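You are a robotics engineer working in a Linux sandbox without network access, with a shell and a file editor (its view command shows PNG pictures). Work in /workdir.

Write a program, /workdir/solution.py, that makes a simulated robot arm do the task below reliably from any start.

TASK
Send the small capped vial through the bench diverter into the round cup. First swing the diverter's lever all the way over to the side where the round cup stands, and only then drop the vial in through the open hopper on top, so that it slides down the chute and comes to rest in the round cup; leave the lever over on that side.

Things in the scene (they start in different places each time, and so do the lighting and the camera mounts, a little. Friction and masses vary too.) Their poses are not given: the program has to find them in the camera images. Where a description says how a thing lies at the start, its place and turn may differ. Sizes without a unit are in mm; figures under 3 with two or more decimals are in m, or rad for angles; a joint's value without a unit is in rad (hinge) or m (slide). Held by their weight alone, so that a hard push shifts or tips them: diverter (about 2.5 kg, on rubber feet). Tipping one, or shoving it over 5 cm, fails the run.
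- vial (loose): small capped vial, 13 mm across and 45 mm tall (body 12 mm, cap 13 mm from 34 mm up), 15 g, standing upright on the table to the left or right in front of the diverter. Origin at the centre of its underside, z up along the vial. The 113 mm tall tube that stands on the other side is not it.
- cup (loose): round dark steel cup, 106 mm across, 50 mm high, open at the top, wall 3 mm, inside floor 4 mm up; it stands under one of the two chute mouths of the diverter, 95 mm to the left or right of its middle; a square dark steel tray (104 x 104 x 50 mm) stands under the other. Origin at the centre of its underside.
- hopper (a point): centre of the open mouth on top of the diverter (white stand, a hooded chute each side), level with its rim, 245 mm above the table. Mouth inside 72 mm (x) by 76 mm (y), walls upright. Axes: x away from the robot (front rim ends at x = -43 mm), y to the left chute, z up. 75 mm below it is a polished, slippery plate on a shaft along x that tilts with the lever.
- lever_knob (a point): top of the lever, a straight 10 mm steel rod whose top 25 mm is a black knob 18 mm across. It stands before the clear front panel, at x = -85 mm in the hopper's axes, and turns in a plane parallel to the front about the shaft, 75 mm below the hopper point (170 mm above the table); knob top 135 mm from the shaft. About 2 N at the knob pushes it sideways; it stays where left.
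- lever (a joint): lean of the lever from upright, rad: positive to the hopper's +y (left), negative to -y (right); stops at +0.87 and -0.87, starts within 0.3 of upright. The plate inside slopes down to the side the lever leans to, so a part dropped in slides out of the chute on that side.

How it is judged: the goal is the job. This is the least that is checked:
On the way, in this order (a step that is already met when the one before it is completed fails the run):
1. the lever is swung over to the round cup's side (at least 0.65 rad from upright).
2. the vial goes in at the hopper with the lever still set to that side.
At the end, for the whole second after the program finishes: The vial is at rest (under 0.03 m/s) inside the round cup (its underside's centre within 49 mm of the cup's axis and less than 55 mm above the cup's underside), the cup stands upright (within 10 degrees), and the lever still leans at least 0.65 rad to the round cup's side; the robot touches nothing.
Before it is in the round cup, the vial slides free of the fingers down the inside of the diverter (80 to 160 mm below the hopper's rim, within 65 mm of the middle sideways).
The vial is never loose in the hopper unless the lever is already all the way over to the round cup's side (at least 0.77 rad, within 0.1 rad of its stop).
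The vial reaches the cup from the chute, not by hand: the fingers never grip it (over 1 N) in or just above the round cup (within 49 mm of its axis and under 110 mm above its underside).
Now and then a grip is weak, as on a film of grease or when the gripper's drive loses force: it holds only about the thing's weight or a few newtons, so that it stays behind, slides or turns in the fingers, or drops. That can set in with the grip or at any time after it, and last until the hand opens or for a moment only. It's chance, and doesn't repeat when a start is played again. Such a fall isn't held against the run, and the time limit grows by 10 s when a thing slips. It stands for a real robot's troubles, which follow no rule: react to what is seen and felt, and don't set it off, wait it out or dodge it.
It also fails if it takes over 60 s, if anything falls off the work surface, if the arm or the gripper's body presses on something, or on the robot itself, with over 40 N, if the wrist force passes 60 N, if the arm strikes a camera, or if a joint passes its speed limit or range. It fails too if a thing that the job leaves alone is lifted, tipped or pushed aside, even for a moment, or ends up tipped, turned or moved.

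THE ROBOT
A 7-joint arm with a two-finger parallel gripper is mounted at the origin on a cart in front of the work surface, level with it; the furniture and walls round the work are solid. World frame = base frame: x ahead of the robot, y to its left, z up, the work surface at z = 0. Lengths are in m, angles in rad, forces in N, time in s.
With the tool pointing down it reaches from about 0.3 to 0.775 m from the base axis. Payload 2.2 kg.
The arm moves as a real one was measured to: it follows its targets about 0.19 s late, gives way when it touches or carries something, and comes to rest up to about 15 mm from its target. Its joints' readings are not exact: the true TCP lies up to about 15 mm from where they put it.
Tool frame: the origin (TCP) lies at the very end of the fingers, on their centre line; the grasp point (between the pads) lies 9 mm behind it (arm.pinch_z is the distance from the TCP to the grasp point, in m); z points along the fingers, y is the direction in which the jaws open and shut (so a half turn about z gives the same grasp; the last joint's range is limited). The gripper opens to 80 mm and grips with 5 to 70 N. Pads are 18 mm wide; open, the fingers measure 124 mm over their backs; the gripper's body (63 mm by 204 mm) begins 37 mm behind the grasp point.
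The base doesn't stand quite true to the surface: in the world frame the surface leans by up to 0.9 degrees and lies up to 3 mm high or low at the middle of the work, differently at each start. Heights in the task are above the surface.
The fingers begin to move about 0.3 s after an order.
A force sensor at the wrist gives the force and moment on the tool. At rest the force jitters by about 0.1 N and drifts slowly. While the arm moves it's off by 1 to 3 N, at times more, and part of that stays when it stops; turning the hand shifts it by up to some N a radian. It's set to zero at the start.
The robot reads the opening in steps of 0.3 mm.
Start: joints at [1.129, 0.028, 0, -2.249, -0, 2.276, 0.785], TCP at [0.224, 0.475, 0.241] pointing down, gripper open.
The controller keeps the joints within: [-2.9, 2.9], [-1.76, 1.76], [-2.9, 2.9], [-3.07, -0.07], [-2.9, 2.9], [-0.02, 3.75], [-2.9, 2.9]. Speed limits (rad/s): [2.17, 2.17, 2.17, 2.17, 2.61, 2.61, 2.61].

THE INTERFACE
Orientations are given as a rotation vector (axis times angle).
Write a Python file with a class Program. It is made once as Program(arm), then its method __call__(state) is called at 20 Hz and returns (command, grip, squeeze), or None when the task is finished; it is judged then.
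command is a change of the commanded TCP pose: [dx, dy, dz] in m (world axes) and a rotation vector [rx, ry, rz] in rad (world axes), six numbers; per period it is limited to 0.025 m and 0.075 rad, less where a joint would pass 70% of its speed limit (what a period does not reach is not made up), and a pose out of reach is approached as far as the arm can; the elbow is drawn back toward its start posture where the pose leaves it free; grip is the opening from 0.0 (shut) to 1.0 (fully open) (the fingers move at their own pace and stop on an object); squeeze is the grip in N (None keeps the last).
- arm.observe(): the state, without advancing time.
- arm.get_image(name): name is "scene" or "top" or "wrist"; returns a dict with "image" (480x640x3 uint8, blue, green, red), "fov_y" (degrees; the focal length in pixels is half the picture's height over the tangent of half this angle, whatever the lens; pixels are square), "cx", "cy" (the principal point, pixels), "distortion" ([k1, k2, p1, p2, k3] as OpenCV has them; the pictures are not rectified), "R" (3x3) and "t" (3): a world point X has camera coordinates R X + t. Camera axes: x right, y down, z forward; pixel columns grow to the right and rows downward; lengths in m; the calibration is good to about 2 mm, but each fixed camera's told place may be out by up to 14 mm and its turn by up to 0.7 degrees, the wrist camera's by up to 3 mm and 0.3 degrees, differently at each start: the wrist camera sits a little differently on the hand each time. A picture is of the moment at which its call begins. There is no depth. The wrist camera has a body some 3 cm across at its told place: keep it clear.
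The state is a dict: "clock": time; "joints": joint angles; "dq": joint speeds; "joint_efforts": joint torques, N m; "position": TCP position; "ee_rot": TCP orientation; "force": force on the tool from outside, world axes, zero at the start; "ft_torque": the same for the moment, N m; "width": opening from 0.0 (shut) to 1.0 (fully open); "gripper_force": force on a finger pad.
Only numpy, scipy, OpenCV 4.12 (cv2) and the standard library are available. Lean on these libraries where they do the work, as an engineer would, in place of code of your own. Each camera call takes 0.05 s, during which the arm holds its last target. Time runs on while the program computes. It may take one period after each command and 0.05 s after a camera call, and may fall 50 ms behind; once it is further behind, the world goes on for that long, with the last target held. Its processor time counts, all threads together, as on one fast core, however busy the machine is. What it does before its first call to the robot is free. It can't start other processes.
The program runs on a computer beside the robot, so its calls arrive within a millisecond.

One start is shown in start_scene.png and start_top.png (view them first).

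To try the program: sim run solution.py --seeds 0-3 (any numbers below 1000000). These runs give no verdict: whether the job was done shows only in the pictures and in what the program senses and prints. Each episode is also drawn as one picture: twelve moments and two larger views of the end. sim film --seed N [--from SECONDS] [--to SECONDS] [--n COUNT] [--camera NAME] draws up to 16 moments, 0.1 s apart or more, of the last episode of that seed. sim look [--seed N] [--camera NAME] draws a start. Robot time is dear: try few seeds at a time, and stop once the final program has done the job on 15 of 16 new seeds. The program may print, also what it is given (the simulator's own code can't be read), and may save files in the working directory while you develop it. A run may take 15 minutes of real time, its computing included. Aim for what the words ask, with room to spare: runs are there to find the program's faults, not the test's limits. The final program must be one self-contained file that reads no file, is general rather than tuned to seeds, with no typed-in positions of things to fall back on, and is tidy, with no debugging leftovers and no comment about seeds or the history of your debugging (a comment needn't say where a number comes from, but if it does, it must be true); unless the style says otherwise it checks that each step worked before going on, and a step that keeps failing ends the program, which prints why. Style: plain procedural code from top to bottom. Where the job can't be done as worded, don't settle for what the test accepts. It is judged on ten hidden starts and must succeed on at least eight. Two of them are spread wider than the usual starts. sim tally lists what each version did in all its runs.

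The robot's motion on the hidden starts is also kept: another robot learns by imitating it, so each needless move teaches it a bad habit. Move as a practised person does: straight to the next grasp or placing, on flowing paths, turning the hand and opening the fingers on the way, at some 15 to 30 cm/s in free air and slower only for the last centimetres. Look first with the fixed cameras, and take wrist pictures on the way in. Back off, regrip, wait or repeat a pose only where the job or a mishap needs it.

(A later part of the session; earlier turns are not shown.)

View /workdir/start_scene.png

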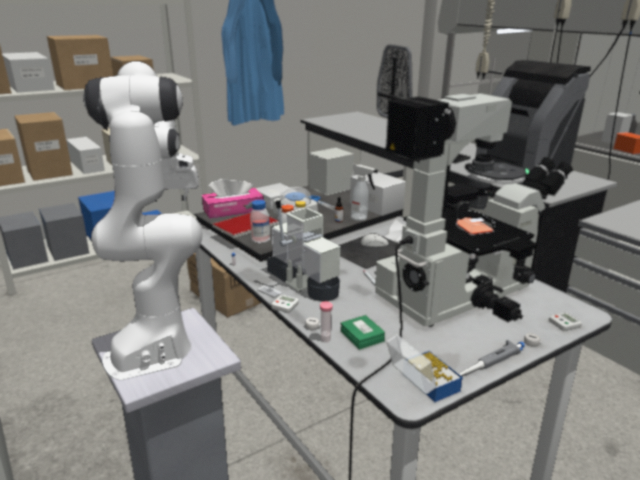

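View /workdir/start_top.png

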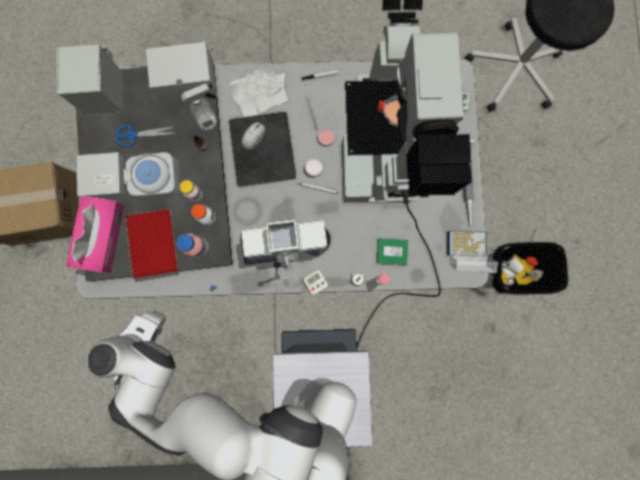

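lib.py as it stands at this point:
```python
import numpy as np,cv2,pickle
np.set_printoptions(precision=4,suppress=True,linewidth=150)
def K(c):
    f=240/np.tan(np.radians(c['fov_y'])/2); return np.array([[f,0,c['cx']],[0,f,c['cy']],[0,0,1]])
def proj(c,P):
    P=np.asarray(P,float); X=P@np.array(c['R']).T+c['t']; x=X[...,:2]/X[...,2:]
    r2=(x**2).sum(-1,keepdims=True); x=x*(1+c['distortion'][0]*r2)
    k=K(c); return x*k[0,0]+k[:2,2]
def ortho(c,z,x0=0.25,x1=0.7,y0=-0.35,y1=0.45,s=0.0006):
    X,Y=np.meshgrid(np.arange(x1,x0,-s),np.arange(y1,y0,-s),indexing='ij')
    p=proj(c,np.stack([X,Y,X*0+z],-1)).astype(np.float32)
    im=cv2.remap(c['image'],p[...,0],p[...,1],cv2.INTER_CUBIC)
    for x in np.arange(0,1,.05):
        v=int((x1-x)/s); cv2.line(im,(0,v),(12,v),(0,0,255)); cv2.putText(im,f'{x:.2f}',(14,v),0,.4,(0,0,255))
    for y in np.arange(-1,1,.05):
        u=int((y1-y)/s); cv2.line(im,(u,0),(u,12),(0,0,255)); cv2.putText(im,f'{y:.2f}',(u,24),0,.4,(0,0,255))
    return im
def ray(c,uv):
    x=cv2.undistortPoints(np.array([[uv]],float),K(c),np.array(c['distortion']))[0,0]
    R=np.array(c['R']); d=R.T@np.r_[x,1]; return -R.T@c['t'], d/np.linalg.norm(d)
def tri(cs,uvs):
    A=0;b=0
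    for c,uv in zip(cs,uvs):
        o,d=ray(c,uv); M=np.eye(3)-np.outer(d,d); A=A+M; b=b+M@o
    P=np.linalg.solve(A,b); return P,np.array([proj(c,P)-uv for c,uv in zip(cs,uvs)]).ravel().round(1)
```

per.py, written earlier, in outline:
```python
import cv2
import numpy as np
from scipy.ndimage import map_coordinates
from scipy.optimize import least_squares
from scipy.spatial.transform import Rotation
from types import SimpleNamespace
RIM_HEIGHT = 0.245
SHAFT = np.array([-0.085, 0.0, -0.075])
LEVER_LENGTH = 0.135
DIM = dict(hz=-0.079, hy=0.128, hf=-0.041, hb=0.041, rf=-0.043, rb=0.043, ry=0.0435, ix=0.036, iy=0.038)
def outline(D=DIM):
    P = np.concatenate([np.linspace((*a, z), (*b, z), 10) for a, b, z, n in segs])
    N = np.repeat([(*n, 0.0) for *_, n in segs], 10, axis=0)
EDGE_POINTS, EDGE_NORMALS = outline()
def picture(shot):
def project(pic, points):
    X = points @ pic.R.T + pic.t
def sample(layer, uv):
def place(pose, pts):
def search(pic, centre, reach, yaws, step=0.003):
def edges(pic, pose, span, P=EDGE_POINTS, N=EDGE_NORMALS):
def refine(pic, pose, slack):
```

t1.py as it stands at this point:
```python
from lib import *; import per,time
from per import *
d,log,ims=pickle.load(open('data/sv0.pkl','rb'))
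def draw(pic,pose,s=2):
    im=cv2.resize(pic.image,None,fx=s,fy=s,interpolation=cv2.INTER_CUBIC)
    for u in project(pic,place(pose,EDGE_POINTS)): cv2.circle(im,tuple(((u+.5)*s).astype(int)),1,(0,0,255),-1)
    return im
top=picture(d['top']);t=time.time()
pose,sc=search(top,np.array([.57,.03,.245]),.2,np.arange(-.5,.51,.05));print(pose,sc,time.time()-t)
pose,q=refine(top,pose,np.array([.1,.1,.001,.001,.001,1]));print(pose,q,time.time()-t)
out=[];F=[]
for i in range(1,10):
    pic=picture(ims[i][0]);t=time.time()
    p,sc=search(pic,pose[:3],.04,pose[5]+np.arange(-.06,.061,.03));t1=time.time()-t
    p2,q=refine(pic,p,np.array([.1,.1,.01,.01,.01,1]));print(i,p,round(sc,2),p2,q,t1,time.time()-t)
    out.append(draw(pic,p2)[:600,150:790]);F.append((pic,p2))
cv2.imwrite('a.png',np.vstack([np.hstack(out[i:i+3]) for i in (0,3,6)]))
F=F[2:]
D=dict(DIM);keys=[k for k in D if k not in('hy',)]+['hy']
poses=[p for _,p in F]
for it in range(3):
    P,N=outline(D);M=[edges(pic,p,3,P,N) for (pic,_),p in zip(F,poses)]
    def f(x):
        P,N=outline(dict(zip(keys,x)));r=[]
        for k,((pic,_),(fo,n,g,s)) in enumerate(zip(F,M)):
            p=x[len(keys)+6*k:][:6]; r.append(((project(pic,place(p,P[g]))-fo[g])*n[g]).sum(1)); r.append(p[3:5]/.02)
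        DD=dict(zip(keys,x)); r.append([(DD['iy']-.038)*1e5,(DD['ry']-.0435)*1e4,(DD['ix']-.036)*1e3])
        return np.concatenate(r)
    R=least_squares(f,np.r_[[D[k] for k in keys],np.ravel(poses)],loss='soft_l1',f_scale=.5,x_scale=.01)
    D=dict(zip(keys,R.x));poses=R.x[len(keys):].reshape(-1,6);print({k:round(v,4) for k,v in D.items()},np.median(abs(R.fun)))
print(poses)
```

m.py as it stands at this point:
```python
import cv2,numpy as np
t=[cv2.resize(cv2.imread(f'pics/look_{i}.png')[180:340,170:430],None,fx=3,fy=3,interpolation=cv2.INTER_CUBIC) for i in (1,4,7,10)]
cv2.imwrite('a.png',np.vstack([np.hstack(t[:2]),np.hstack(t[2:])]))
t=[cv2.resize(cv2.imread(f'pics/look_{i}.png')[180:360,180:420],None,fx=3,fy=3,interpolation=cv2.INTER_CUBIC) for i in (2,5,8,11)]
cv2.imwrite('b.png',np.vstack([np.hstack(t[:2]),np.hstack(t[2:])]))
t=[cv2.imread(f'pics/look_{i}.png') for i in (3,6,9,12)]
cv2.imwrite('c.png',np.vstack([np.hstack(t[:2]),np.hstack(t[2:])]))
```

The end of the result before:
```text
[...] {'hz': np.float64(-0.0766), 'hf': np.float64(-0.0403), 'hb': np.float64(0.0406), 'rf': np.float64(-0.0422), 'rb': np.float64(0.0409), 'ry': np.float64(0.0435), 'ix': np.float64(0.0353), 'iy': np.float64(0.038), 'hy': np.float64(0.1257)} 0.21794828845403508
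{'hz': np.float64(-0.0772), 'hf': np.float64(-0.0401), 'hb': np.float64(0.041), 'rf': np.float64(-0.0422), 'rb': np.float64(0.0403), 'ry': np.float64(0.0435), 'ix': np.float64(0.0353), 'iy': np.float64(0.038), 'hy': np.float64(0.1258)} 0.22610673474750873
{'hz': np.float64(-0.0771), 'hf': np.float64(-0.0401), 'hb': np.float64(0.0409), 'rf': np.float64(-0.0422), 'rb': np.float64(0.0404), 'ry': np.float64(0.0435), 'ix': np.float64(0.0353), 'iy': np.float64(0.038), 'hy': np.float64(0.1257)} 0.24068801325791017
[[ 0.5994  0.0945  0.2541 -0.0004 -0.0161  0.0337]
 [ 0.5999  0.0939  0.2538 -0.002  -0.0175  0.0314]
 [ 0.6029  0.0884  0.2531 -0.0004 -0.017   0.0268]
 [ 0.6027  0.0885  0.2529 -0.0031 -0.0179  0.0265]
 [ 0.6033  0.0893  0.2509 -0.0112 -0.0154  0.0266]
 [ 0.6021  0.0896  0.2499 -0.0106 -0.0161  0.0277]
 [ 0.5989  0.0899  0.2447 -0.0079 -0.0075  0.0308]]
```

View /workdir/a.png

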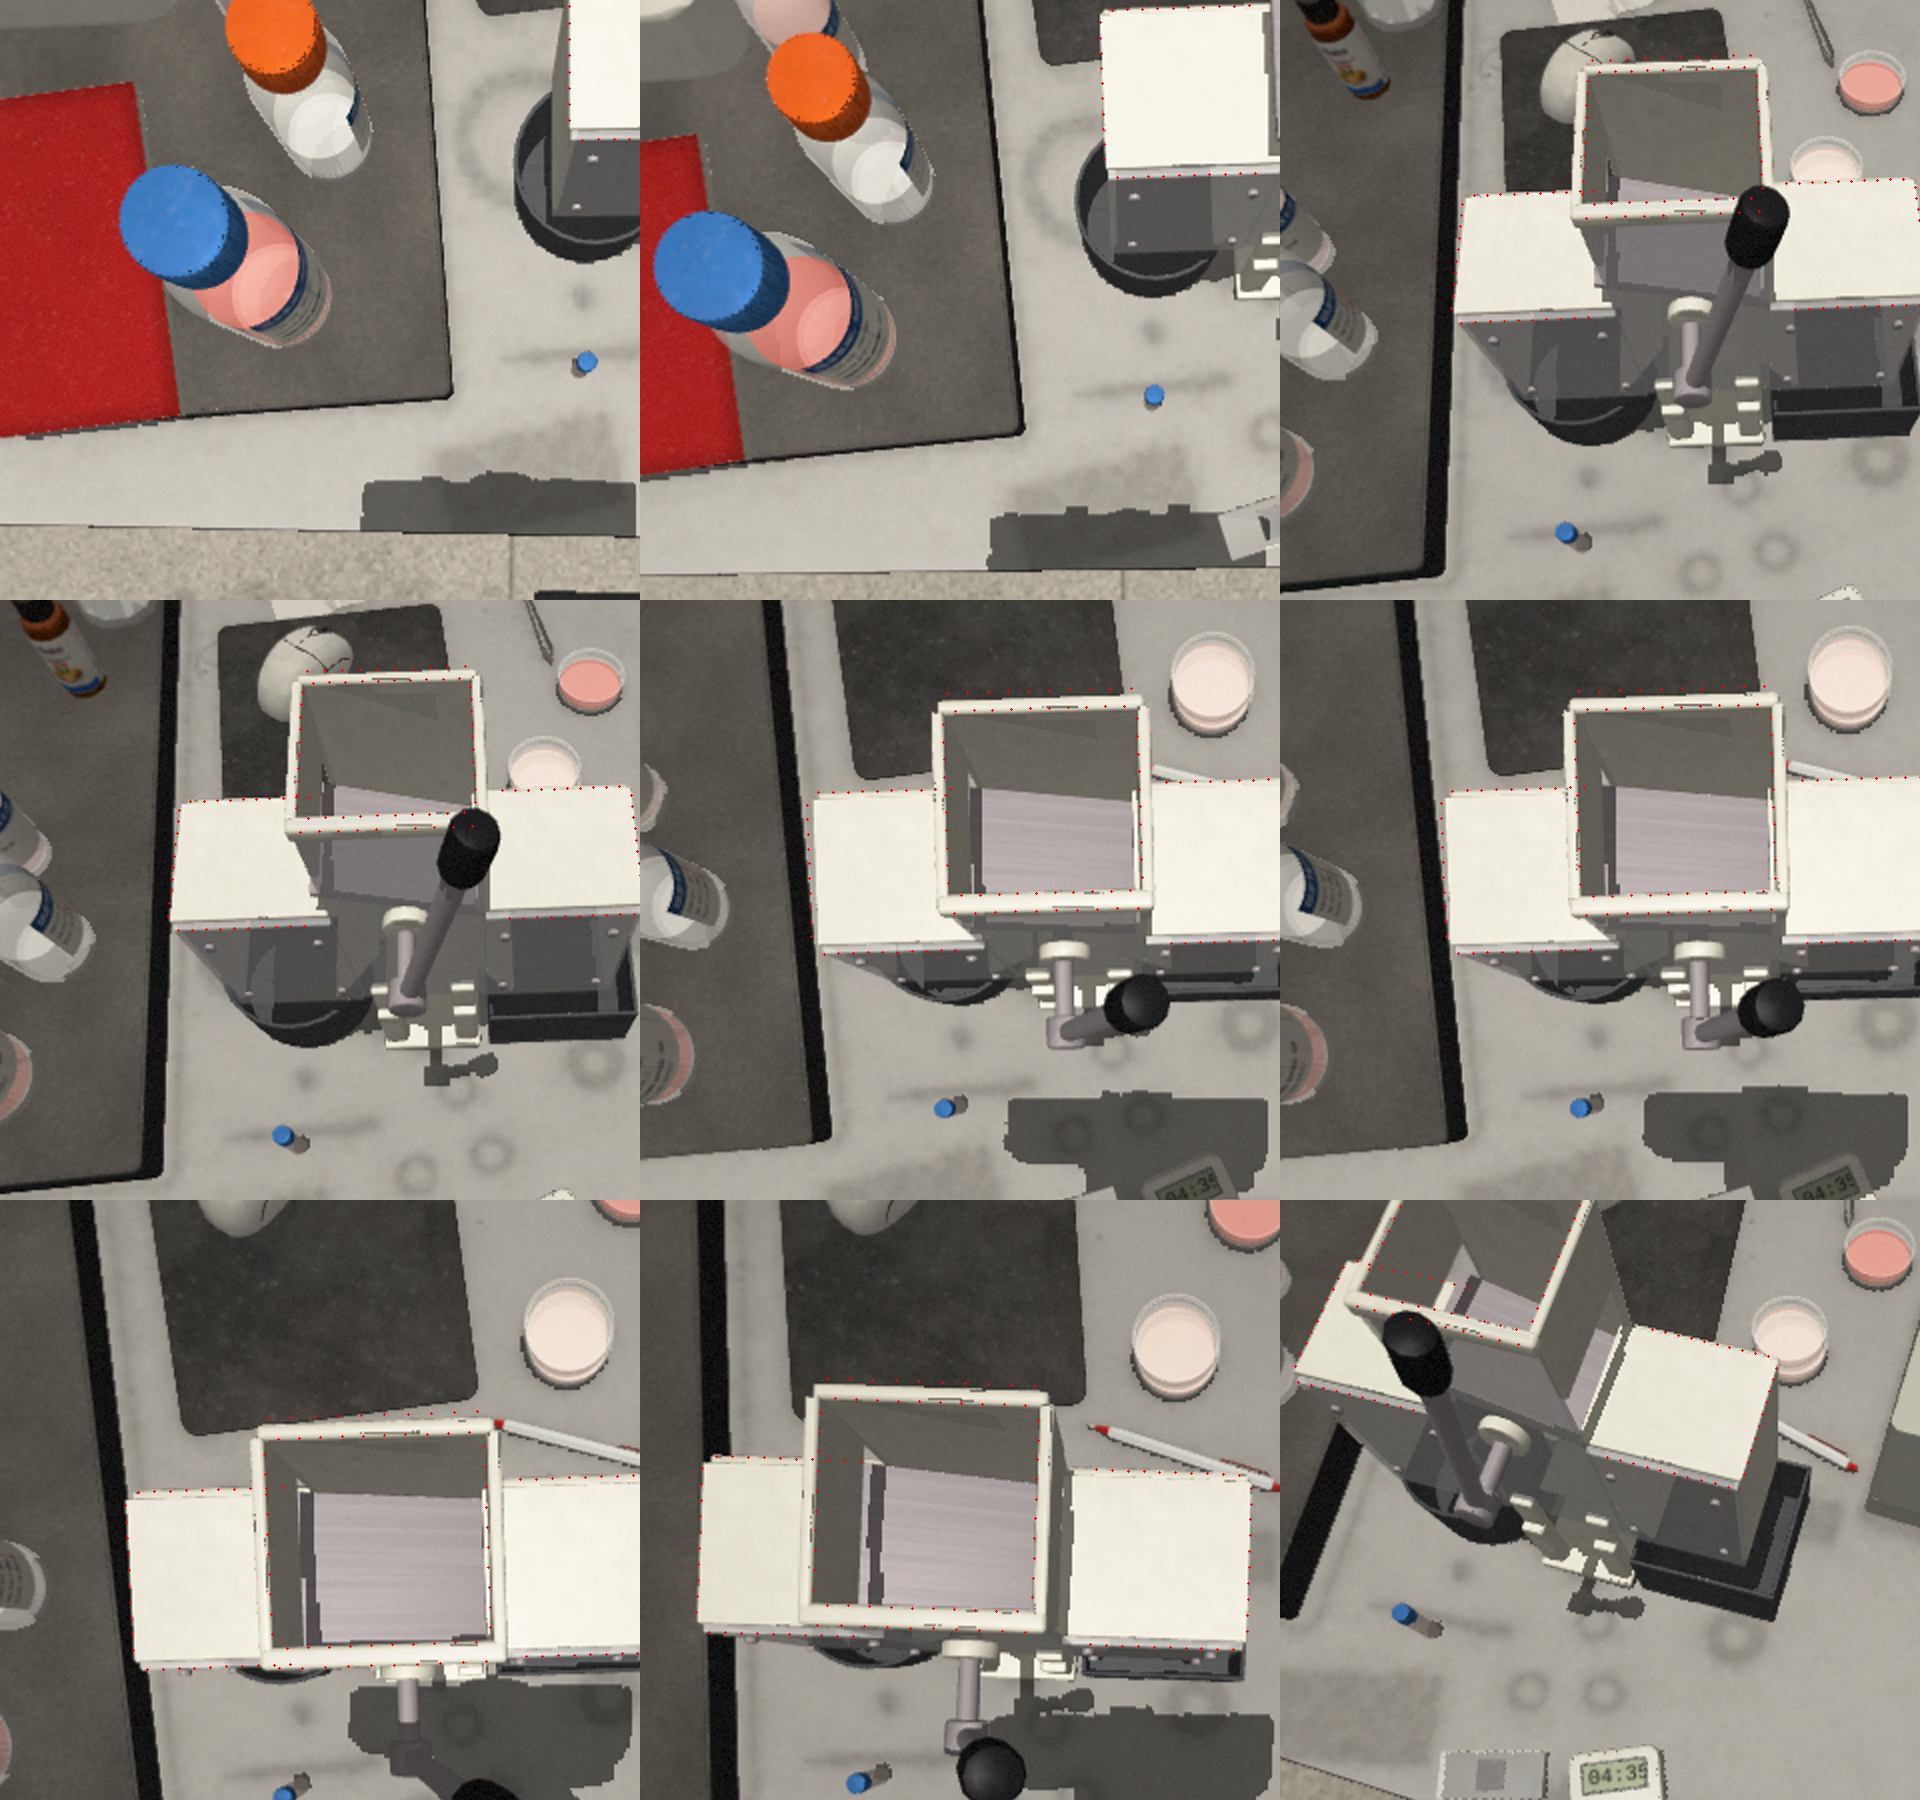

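```bash
cd /workdir; sed -i 's/^DIM = .*/DIM = dict(hz=-0.0785, hy=0.128, hf=-0.041, hb=0.0415, rf=-0.043, rb=0.041, ry=0.0435, ix=0.036, iy=0.0386)/' per.py
cat >> per.py <<'E'

RING = np.stack([np.cos(np.arange(16) * np.pi / 8), np.sin(np.arange(16) * np.pi / 8)], -1)

def cylinder(radius, low, high):
    return np.array([(*(radius * d), z) for z in (low, high) for d in RING])

def lever_lean(pic, pose):
    leans = np.arange(-0.96, 0.961, 0.01)
    turns = Rotation.from_rotvec(np.outer(leans, [-1, 0, 0])).as_matrix()
    gap = max(0.0025, 1.6 * np.linalg.norm(pic.eye - pose[:3]) / pic.f)
    tones = []
    for grow in (-gap, gap):
        knob = cylinder(0.009 + grow, LEVER_LENGTH - 0.025 - grow, LEVER_LENGTH + grow)
        uv = project(pic, place(pose, knob @ turns.transpose(0, 2, 1) + SHAFT))
        extreme = (uv @ RING.T).argmax(1)
        tones.append(sample(pic.tone, np.take_along_axis(uv, extreme[..., None], 1)))
    inside, outside = tones
    white = np.nanpercentile(outside, 80)
    score = np.nan_to_num(np.minimum(outside - inside, 1.0) + 0.7*(white - inside)).mean(1)
    k = score.argmax()
    return leans[k], score[k]

def hull_mask(pic, points, grow=0):
    mask = np.zeros(pic.tone.shape, np.uint8)
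    cv2.fillConvexPoly(mask, cv2.convexHull(np.rint(project(pic, points) * 16).astype(np.int32)), 1, shift=4)
    return mask > 0

def box(low, high):
    return np.array([(x, y, z) for x in (low[0], high[0]) for y in (low[1], high[1]) for z in (low[2], high[2])])

def cup_evidence(pic, pose):
    hidden = hull_mask(pic, place(pose, box((-.043, -.13, -.19), (.043, .13, -.077))))
    tones = []
    for side in (1, -1):
        foot = [0, side * 0.095, -RIM_HEIGHT]
        tray = hull_mask(pic, place(pose, box((-.051, -.051, 0), (0, .051, .05)) + foot))
        cup = hull_mask(pic, place(pose, cylinder(0.055, 0, 0.05) + foot))
        corners = tray & ~cup & ~hidden
        if corners.sum() < 6: return 0,0
        tones.append((np.median(pic.tone[corners]),corners.sum()))
    return tones[0][0]-tones[1][0], min(tones[0][1],tones[1][1])

def blueness(pic):
    b, g, r = cv2.split(cv2.GaussianBlur(pic.image, (0, 0), 0.7).astype(np.float32))
    return (b - r) / (b + r + 20)

def vial_top(pic,pose):
    bl=blueness(pic)
    spot = cv2.GaussianBlur(bl,(0,0),1.0) - cv2.dilate(cv2.GaussianBlur(bl,(0,0),1.0), RK)
    X,Y=np.meshgrid(np.arange(-.32,-.06,.002),np.arange(-.5,.5,.002))
    P=place(pose,np.stack([X,Y,X*0+.04-.245],-1))
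    s=np.nan_to_num(sample(spot,project(pic,P)))
    k=np.unravel_index(s.argmax(),s.shape)
    s2=s.copy(); s2[np.linalg.norm(P-P[k],axis=-1)<.02]=0
    return P[k],s[k],s2.max(),(X[k],Y[k])
RK=cv2.circle(np.zeros((15,15),np.uint8),(7,7),6,1,1)
E
cat > t2.py <<'E'
from lib import *; import per,time
from per import *
d,log,ims=pickle.load(open('data/sv0.pkl','rb'))
out=[]
for s,i in enumerate([1,4,7,10]+list(range(13,37))):
    c=dict(d['top']);c['image']=cv2.imread(f'pics/look_{i}.png');top=picture(c)
    pose,sc=search(top,np.array([.57,.03,.245]),.22,np.arange(-.5,.51,.05))
    pose,q=refine(top,pose,np.array([.1,.1,.001,.001,.001,1]))
    t=time.time();l=lever_lean(top,pose);ce=cup_evidence(top,pose);v=vial_top(top,pose)
    print(s,pose[[0,1,5]],round(sc,2),round(q,2),np.round(l,2),np.round(ce,2),v[0],np.round(v[1:3],2),np.round(v[3],3),round(time.time()-t,3))
    im=cv2.resize(top.image,None,fx=2,fy=2,interpolation=cv2.INTER_CUBIC)
    kn=place(pose,SHAFT+.125*np.array([0,np.sin(l[0]),np.cos(l[0])]))
    for u in project(top,place(pose,EDGE_POINTS[::3])): cv2.circle(im,tuple(((u+.5)*2).astype(int)),1,(0,0,255),-1)
    for P in (kn,v[0]): cv2.circle(im,tuple(((project(top,P)+.5)*2).astype(int)),10,(0,255,0),1)
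    im=im[360:620,380:860].copy(); cv2.putText(im,f'{s} cup {"L" if ce[0]>0 else "R"}',(5,20),0,.7,(0,255,255),2);out.append(im)
cv2.imwrite('a.png',np.vstack([np.hstack(out[i:i+4]) for i in range(0,28,4)]))
pose=np.array([.6,.09,.245,0,0,.03])
for i in range(1,10):
    pic=picture(ims[i][0]);t=time.time()
    p,sc=search(pic,pose[:3],.04,pose[5]+np.arange(-.06,.061,.03))
    p,q=refine(pic,p,np.array([.1,.1,.01,.015,.015,1]));print(i,p,q,lever_lean(pic,p),cup_evidence(pic,p),time.time()-t)
E
python3 t2.py
```

View /workdir/a.png

```text
0 [ 0.5147  0.0459 -0.1621] 0.72 0.82 [0.11 1.46] [-0.46 55.  ] [0.4112 0.231  0.0402] [0.2  0.03] [-0.132  0.166] 0.027
1 [0.5759 0.0934 0.1405] 0.86 1.0 [-0.21  1.27] [-0.92 66.  ] [0.3828 0.3449 0.0403] [0.21 0.02] [-0.156  0.276] 0.026
2 [ 0.5259  0.0497 -0.1067] 0.77 0.97 [-0.23  1.58] [-0.18 59.  ] [ 0.4156 -0.1538  0.0397] [0.18 0.02] [-0.088 -0.214] 0.023
3 [0.5996 0.0887 0.0282] 0.82 0.95 [-0.28  0.86] [ 0.52 66.  ] [0.4709 0.1851 0.0398] [0.2  0.02] [-0.126  0.1  ] 0.027
4 [ 0.5412  0.0024 -0.111 ] 0.65 0.86 [-0.09  1.53] [ 0.6 63. ] [0.4357 0.2476 0.04  ] [0.21 0.03] [-0.132  0.232] 0.023
5 [ 0.5448  0.0116 -0.0599] 0.64 0.78 [0.2  1.68] [ 0.63 62.  ] [0.4437 0.23   0.039 ] [0.19 0.03] [-0.114  0.212] 0.028
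6 [ 0.553   0.0619 -0.0708] 0.61 0.71 [-0.21  0.98] [-0.46 62.  ] [ 0.4557 -0.1217  0.0396] [0.16 0.02] [-0.084 -0.19 ] 0.022
7 [ 0.58    0.1137 -0.0794] 0.71 0.9 [0.04 1.21] [ 0.5 64. ] [0.3784 0.3545 0.0403] [0.21 0.02] [-0.22   0.224] 0.022
8 [0.5254 0.0467 0.1032] 0.58 0.77 [0.05 1.42] [ 0.51 63.  ] [0.3597 0.3071 0.0397] [0.2  0.04] [-0.138  0.276] 0.025
9 [0.5734 0.0694 0.0617] 0.67 0.8 [0.26 1.22] [-0.45 68.  ] [0.3845 0.3042 0.0394] [0.19 0.02] [-0.174  0.246] 0.022
10 [ 0.5138  0.0332 -0.091 ] 0.64 0.87 [-0.11  1.14] [-0.54 56.  ] [0.3862 0.2858 0.0394] [0.19 0.01] [-0.15  0.24] 0.022
11 [ 0.4986 -0.0305 -0.1658] 0.81 0.88 [0.21 1.38] [ 0.78 63.  ] [ 0.3491 -0.1718  0.0402] [0.17 0.03] [-0.124 -0.164] 0.042
12 [ 0.5666  0.0748 -0.1363] 0.64 0.84 [-0.06  1.45] [-0.67 61.  ] [0.4003 0.3338 0.0396] [0.19 0.03] [-0.2    0.234] 0.022
13 [ 0.5391 -0.0254 -0.0655] 0.79 0.96 [0.3  1.06] [ 0.45 62.  ] [ 0.3772 -0.3555  0.0401] [0.19 0.02] [-0.14 -0.34] 0.026
14 [0.5043 0.0492 0.1192] 0.86 0.94 [-0.2   1.44] [ 0.82 60.  ] [ 0.4223 -0.158   0.0401] [0.19 0.04] [-0.106 -0.196] 0.021
15 [ 0.5591 -0.0024 -0.1398] 0.57 0.77 [-0.14  1.01] [ 0.3 64. ] [ 0.3677 -0.1997  0.0401] [0.16 0.03] [-0.162 -0.222] 0.023
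16 [ 0.5922  0.0825 -0.0531] 0.6 0.78 [0.1  1.36] [ 0.38 64.  ] [0.5009 0.2115 0.0395] [0.21 0.03] [-0.098  0.124] 0.024
17 [ 0.5243  0.0653 -0.0388] 0.77 0.94 [-0.11  0.89] [ 0.24 59.  ] [ 0.3789 -0.3294  0.0403] [0.18 0.02] [-0.13 -0.4 ] 0.022
18 [ 0.5549  0.0376 -0.124 ] 0.7 0.88 [0.07 1.36] [-0.65 65.  ] [ 0.3681 -0.2798  0.0394] [0.2  0.02] [-0.146 -0.338] 0.022
19 [ 0.5278  0.0054 -0.1251] 0.63 0.79 [-0.06  1.23] [ 0.49 60.  ] [0.3717 0.287  0.0394] [0.18 0.02] [-0.19  0.26] 0.023
20 [0.5892 0.1213 0.0145] 0.77 0.88 [0.23 1.67] [-0.65 62.  ] [0.4023 0.1846 0.04  ] [0.21 0.03] [-0.186  0.066] 0.023
21 [ 0.4911  0.0035 -0.1602] 0.67 0.76 [-0.05  1.09] [ 0.17 59.  ] [ 0.3531 -0.2984  0.0395] [0.21 0.02] [-0.088 -0.32 ] 0.023
22 [0.5793 0.0847 0.021 ] 0.54 0.76 [0.16 1.47] [ 0.65 64.  ] [0.3941 0.2388 0.0394] [0.22 0.03] [-0.182  0.158] 0.025
23 [ 0.5207  0.0504 -0.1588] 0.81 0.97 [0.04 1.45] [ 0.63 54.  ] [0.3928 0.2511 0.0398] [0.2  0.02] [-0.158  0.178] 0.023
24 [ 0.5153  0.0973 -0.0057] 0.55 0.72 [0.   1.01] [ 0.3 52. ] [0.412  0.2139 0.0399] [0.24 0.03] [-0.104  0.116] 0.023
25 [ 0.5224 -0.0058 -0.0732] 0.84 0.93 [-0.14  0.9 ] [ 0.29 63.  ] [0.4246 0.246  0.0398] [0.17 0.01] [-0.116  0.244] 0.026
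26 [0.506  0.1136 0.0539] 0.74 0.91 [0.06 1.12] [ 0.52 53.  ] [0.3781 0.2549 0.0396] [0.21 0.01] [-0.12   0.148] 0.024
27 [ 0.551   0.0949 -0.0855] 0.78 0.95 [0.27 1.6 ] [ 0.29 61.  ] [0.4392 0.1968 0.0393] [0.23 0.03] [-0.12   0.092] 0.022
1 [ 0.611   0.0898  0.2499  0.0024 -0.0217  0.0286] 0.375 (np.float64(0.3600000000000012), np.float32(0.8102505)) (np.float32(1.3622875), np.int64(479)) 0.03454160690307617
2 [ 0.6084  0.092   0.2523 -0.0113 -0.0263  0.0193] 0.5416666666666666 (np.float64(-0.3099999999999994), np.float32(2.349545)) (np.float32(1.2375145), np.int64(470)) 0.03392338752746582
3 [ 0.6039  0.0951  0.2499 -0.0008 -0.0163  0.0337] 0.8583333333333333 (np.float64(-0.27999999999999936), np.float32(2.371317)) (np.float32(1.3410869), np.int64(459)) 0.03452563285827637
4 [ 0.6041  0.0946  0.2496 -0.0023 -0.0181  0.0311] 0.8583333333333333 (np.float64(-0.27999999999999936), np.float32(2.3928185)) (np.float32(1.341737), np.int64(450)) 0.03376507759094238
5 [ 0.6049  0.089   0.2486 -0.0005 -0.0191  0.0268] 0.875 (np.float64(-0.27999999999999936), np.float32(2.019204)) (np.float32(1.3689151), np.int64(376)) 0.0335698127746582
6 [ 0.6048  0.0891  0.2482 -0.0039 -0.0194  0.0264] 0.8916666666666667 (np.float64(-0.27999999999999936), np.float32(2.0669258)) (np.float32(1.3327372), np.int64(360)) 0.03208327293395996
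7 [ 0.6042  0.0899  0.2468 -0.0111 -0.0176  0.0266] 0.9 (np.float64(-0.27999999999999936), np.float32(2.217724)) (np.float32(0.844213), np.int64(223)) 0.03258109092712402
8 [ 0.6033  0.0908  0.2458 -0.01   -0.018   0.0273] 0.9 (np.float64(-0.27999999999999936), np.float32(2.0004807)) (np.float32(0.78997326), np.int64(275)) 0.03475308418273926
9 [ 0.6027  0.0933  0.2405 -0.0073 -0.0079  0.0317] 0.6916666666666667 (np.float64(-0.26999999999999935), np.float32(2.220505)) (np.float32(1.3294942), np.int64(421)) 0.033190250396728516
```

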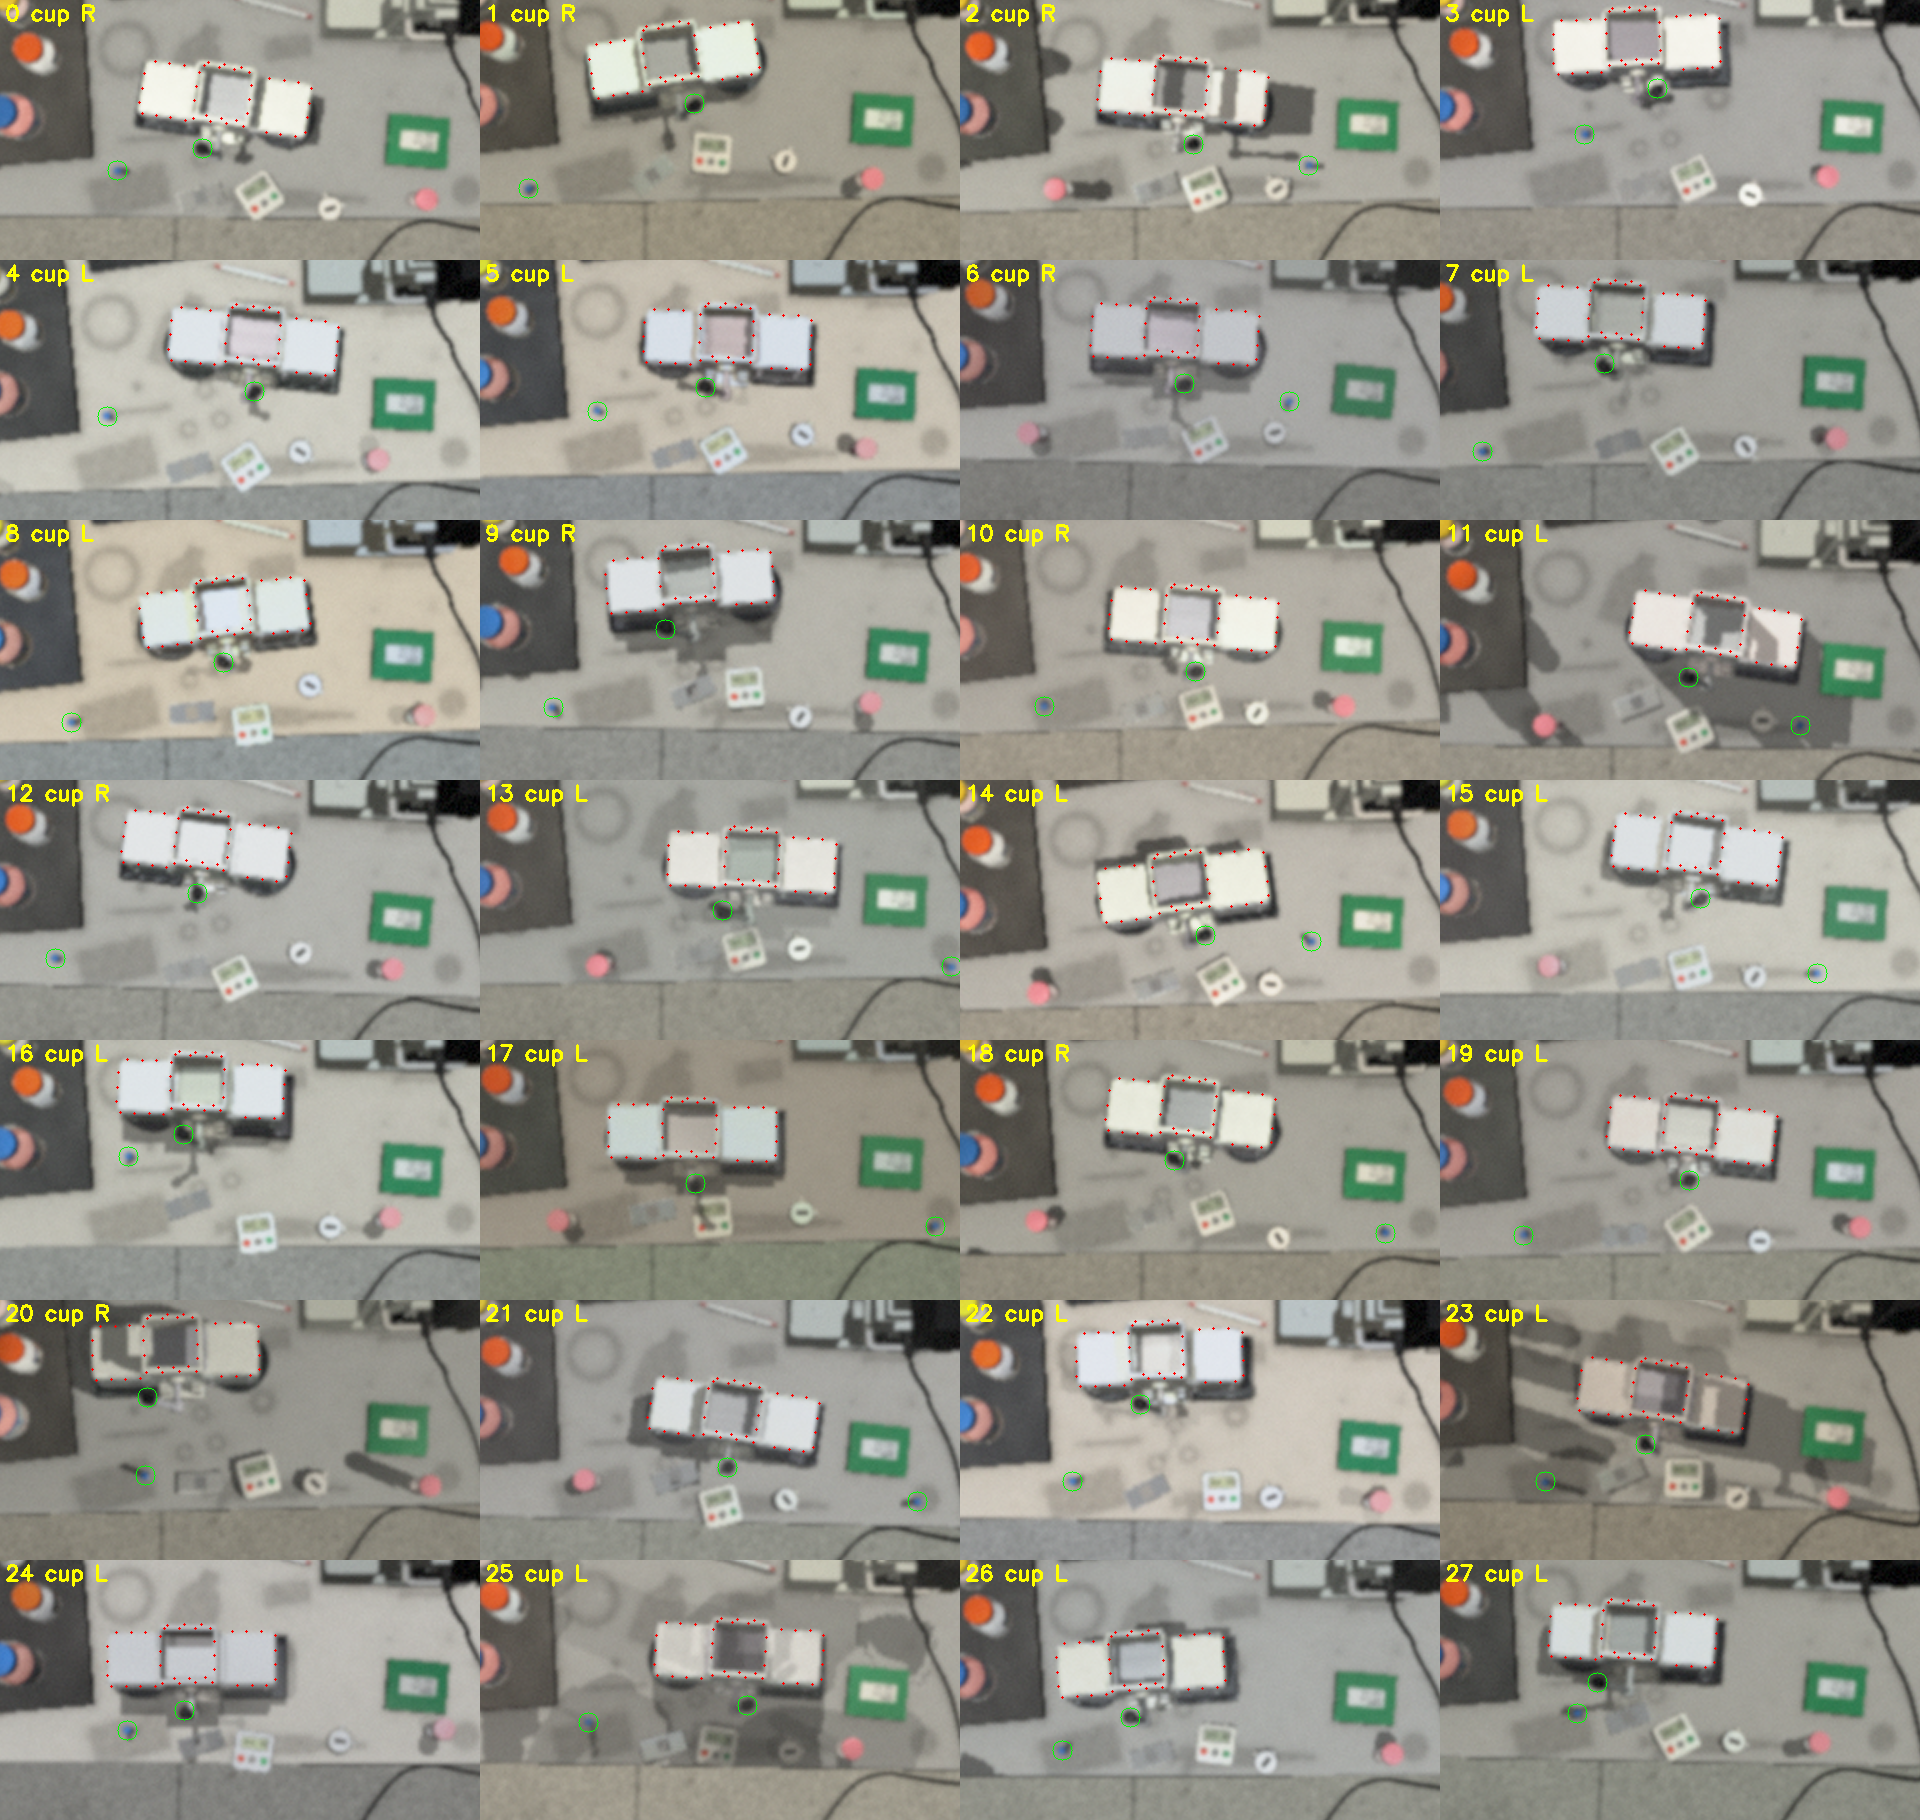

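```bash
cd /workdir; cat > kin.py <<'E'
from lib import *
from scipy.spatial.transform import Rotation as Ro
DH=[(0,.333,0),(0,0,-1),(0,.316,1),(.0825,0,1),(-.0825,.384,-1),(0,0,1),(.088,0,1)]
def fk(q,all=False):
    T=np.eye(4);Ts=[]
    for (a,d,al),t in zip(DH,q):
        al*=np.pi/2;c,s,ca,sa=np.cos(t),np.sin(t),np.cos(al),np.sin(al)
        T=T@np.array([[c,-s,0,a],[s*ca,c*ca,-sa,-sa*d],[s*sa,c*sa,ca,ca*d],[0,0,0,1]]);Ts.append(T)
    E=np.eye(4);E[:3,:3]=Ro.from_euler('z',-np.pi/4).as_matrix();E[2,3]=.107+.1034+.0088
    return (T@E,Ts) if all else T@E
Q0=np.array([1.129,.028,0,-2.249,0,2.276,.785])
def ori(yaw,tilt): return Ro.from_euler('z',yaw)*Ro.from_euler('y',-tilt)*Ro.from_euler('x',np.pi)
def ik(p,R,q=None):
    q=Q0.copy() if q is None else q.copy()
    for i in range(150):
        T,Ts=fk(q,True);J=np.array([np.r_[np.cross(t[:3,2],T[:3,3]-t[:3,3]),t[:3,2]] for t in Ts]).T
        e=np.r_[p-T[:3,3],(R*Ro.from_matrix(T[:3,:3]).inv()).as_rotvec()];Ji=np.linalg.pinv(J)
        dq=Ji@e+(np.eye(7)-Ji@J)@(Q0-q)*NS; q+=dq*min(1,.1/(abs(dq).max()+1e-9))
    return q
NS=.1
if __name__=='__main__':
    d,log,ims=pickle.load(open('data/sv0.pkl','rb'))
    for c,st in ims[1::2]: print(st['joints'],fk(st['joints'])[:3,3]-st['position'],ik(st['position'],Ro.from_rotvec(st['ee_rot'])))
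    for x,y in[(.38,-.15),(.38,.2),(.38,.35),(.38,-.35),(.43,-.13),(.45,.2),(.5,.2)]:
        for t in(.2,.35,.5,.7):
            a=ik(np.array([x,y,.027]),ori(0,t));b=ik(np.array([x-.13*np.tan(t),y,.157]),ori(0,t));print(x,y,t,a.round(2),b.round(2))
    from scipy.optimize import least_squares
    t=np.array([l[0]['clock'] for l in log]);P=np.array([l[0]['position'] for l in log]);C=np.array([l[1] for l in log])
    tt=np.arange(0,t[-1],.005);U=C[np.clip(np.searchsorted(t,tt,'right')-1,0,None)]
    def f(x):
        w,z,dl=x;p=U[0].copy();v=0*p;o=[]
        Ud=np.stack([np.interp(tt-dl,tt,U[:,k]) for k in range(3)],1)
        for u in Ud: v=v+.005*(w*w*(u-p)-2*z*w*v);p=p+.005*v;o.append(p)
        o=np.array(o);return (np.stack([np.interp(t,tt,o[:,k]) for k in range(3)],1)-P)[2:].ravel()
    r=least_squares(f,[10,.8,.03]);print(r.x,r.fun.std(),abs(r.fun).max())
E
python3 kin.py
```

```text
[ 0.6856 -0.5115 -0.0108 -2.5109 -0.2688  2.2627  1.5876] [ 0. -0.  0.] [ 0.6481 -0.5119  0.0232 -2.512  -0.2458  2.2671  1.5702]
[ 0.3297 -0.9828 -0.1892 -2.9917 -0.5754  2.6288  1.3849] [ 0. -0. -0.] [ 0.1714 -0.9792  0.0102 -3.0134 -0.2573  2.6877  1.1708]
[ 0.4134 -0.5513 -0.2389 -2.506  -0.264   2.3172  1.1188] [ 0. -0.  0.] [ 0.4432 -0.5551 -0.2655 -2.5049 -0.2852  2.313   1.1345]
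[ 0.3016 -0.2961 -0.1682 -2.3649 -0.159   2.4037  1.0214] [ 0. -0.  0.] [ 0.5219 -0.3137 -0.3766 -2.3611 -0.258   2.3904  1.0925]
[ 0.1201 -0.8499 -0.4971 -2.8306 -0.0763  2.5497  0.2202] [-0. -0.  0.] [ 0.2202 -0.8954 -0.6072 -2.8256 -0.2487  2.5349  0.3429]
0.38 -0.15 0.2 [ 2.44 -0.34 -2.81 -2.76  0.25  3.27  0.14] [ 0.18 -0.28 -0.69 -2.89 -0.27  2.83  0.53]
0.38 -0.15 0.35 [-0.37  0.43 -0.24 -2.75 -0.75  3.57  0.96] [ 0.08 -0.35 -0.68 -3.03 -0.21  3.05  0.39]
0.38 -0.15 0.5 [-0.24  0.55 -0.37 -2.77 -0.68  3.87  0.91] [ 0.12 -0.42 -0.83 -3.16 -0.14  3.25  0.2 ]
0.38 -0.15 0.7 [-0.23  0.73 -0.38 -2.76 -0.6   4.24  0.84] [ 0.56 -1.47  1.15 -3.97  1.66  2.61  0.33]
0.38 0.2 0.2 [ 0.88  0.37 -0.26 -2.68  0.34  3.21  1.08] [ 0.62 -0.16 -0.12 -2.81 -0.35  2.8   1.6 ]
0.38 0.2 0.35 [ 0.96  0.43 -0.28 -2.73  0.39  3.44  1.11] [ 0.35 -0.22  0.13 -2.9  -0.73  2.95  1.97]
0.38 0.2 0.5 [ 0.1   0.37  0.31 -2.52 -2.19  2.79  3.3 ] [ 0.67 -0.27 -0.2  -2.91 -1.44  2.87  2.62]
0.38 0.2 0.7 [ 0.26  0.35  0.25 -2.58 -2.38  2.57  3.59] [ 0.98 -0.4  -0.34 -3.02 -1.77  2.61  3.05]
0.38 0.35 0.2 [ 1.26  0.52 -0.41 -2.39  0.29  3.    1.41] [ 1.04  0.08 -0.25 -2.5  -0.29  2.7   1.84]
0.38 0.35 0.35 [ 1.47  0.6  -0.55 -2.44  0.42  3.15  1.39] [ 1.02  0.03 -0.21 -2.57 -0.71  2.76  2.24]
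0.38 0.35 0.5 [ 1.62  0.7  -0.61 -2.45  0.61  3.28  1.34] [ 0.99 -0.   -0.13 -2.61 -1.11  2.72  2.65]
0.38 0.35 0.7 [ 0.75  0.47  0.05 -2.32 -1.91  2.61  3.39] [ 1.05 -0.05 -0.03 -2.66 -1.41  2.55  3.06]
0.38 -0.35 0.2 [ 1.23 -0.9  -2.17 -2.28 -1.31  2.6   0.83] [ 0.92 -0.41 -1.8  -2.48 -0.52  2.65  0.32]
0.38 -0.35 0.35 [ 1.16 -0.97 -2.18 -2.3  -1.45  2.74  0.87] [ 0.75 -0.39 -1.72 -2.6  -0.32  2.84  0.07]
0.38 -0.35 0.5 [ 1.52 -0.69 -2.46 -2.48 -0.25  3.29 -0.08] [ 0.59 -0.5  -1.67 -2.7  -0.29  2.97 -0.09]
0.38 -0.35 0.7 [-0.68  0.83 -0.44 -2.23 -1.22  4.06  1.15] [ 0.39 -0.73 -1.7  -2.79 -0.36  3.04 -0.26]
0.43 -0.13 0.2 [-0.51  0.38  0.18 -2.64 -0.05  3.21  0.48] [ 0.36 -0.16 -0.72 -2.77 -0.11  2.84  0.52]
0.43 -0.13 0.35 [-0.41  0.44 -0.06 -2.66 -0.59  3.47  0.91] [ 0.31 -0.23 -0.74 -2.92 -0.09  3.07  0.44]
0.43 -0.13 0.5 [-0.2   0.55 -0.29 -2.68 -0.61  3.77  0.97] [ 0.41 -0.29 -0.92 -3.05 -0.11  3.31  0.35]
0.43 -0.13 0.7 [-0.14  0.71 -0.34 -2.68 -0.51  4.14  0.92] [ 0.16 -0.01 -1.03 -3.12 -0.89  3.81  0.81]
0.45 0.2 0.2 [ 0.78  0.46 -0.26 -2.49  0.31  3.11  1.03] [ 0.78 -0.   -0.34 -2.62 -0.25  2.79  1.45]
0.45 0.2 0.35 [ 0.85  0.5  -0.29 -2.55  0.32  3.33  1.07] [ 0.66 -0.05 -0.27 -2.72 -0.77  2.93  1.91]
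0.45 0.2 0.5 [ 0.9   0.57 -0.3  -2.59  0.37  3.55  1.09] [ 0.71 -0.09 -0.33 -2.73 -1.44  2.94  2.55]
0.45 0.2 0.7 [ 0.05  0.46  0.35 -2.41 -2.38  2.62  3.42] [ 1.   -0.22 -0.5  -2.83 -1.92  2.71  3.07]
0.5 0.2 0.2 [ 0.71  0.52 -0.26 -2.35  0.3   3.03  0.99] [ 0.84  0.11 -0.43 -2.48 -0.09  2.77  1.29]
0.5 0.2 0.35 [ 0.77  0.55 -0.29 -2.41  0.29  3.25  1.04] [ 0.86  0.06 -0.48 -2.6  -0.56  2.95  1.7 ]
0.5 0.2 0.5 [ 0.83  0.61 -0.31 -2.45  0.33  3.47  1.06] [ 0.75  0.02 -0.42 -2.61 -1.35  2.99  2.43]
0.5 0.2 0.7 [-0.04  0.54  0.39 -2.27 -2.34  2.65  3.29] [ 0.88 -0.08 -0.45 -2.69 -1.98  2.81  3.1 ]
[9.1472 0.6374 0.1031] 0.005015244000142294 0.014302692343467593
```

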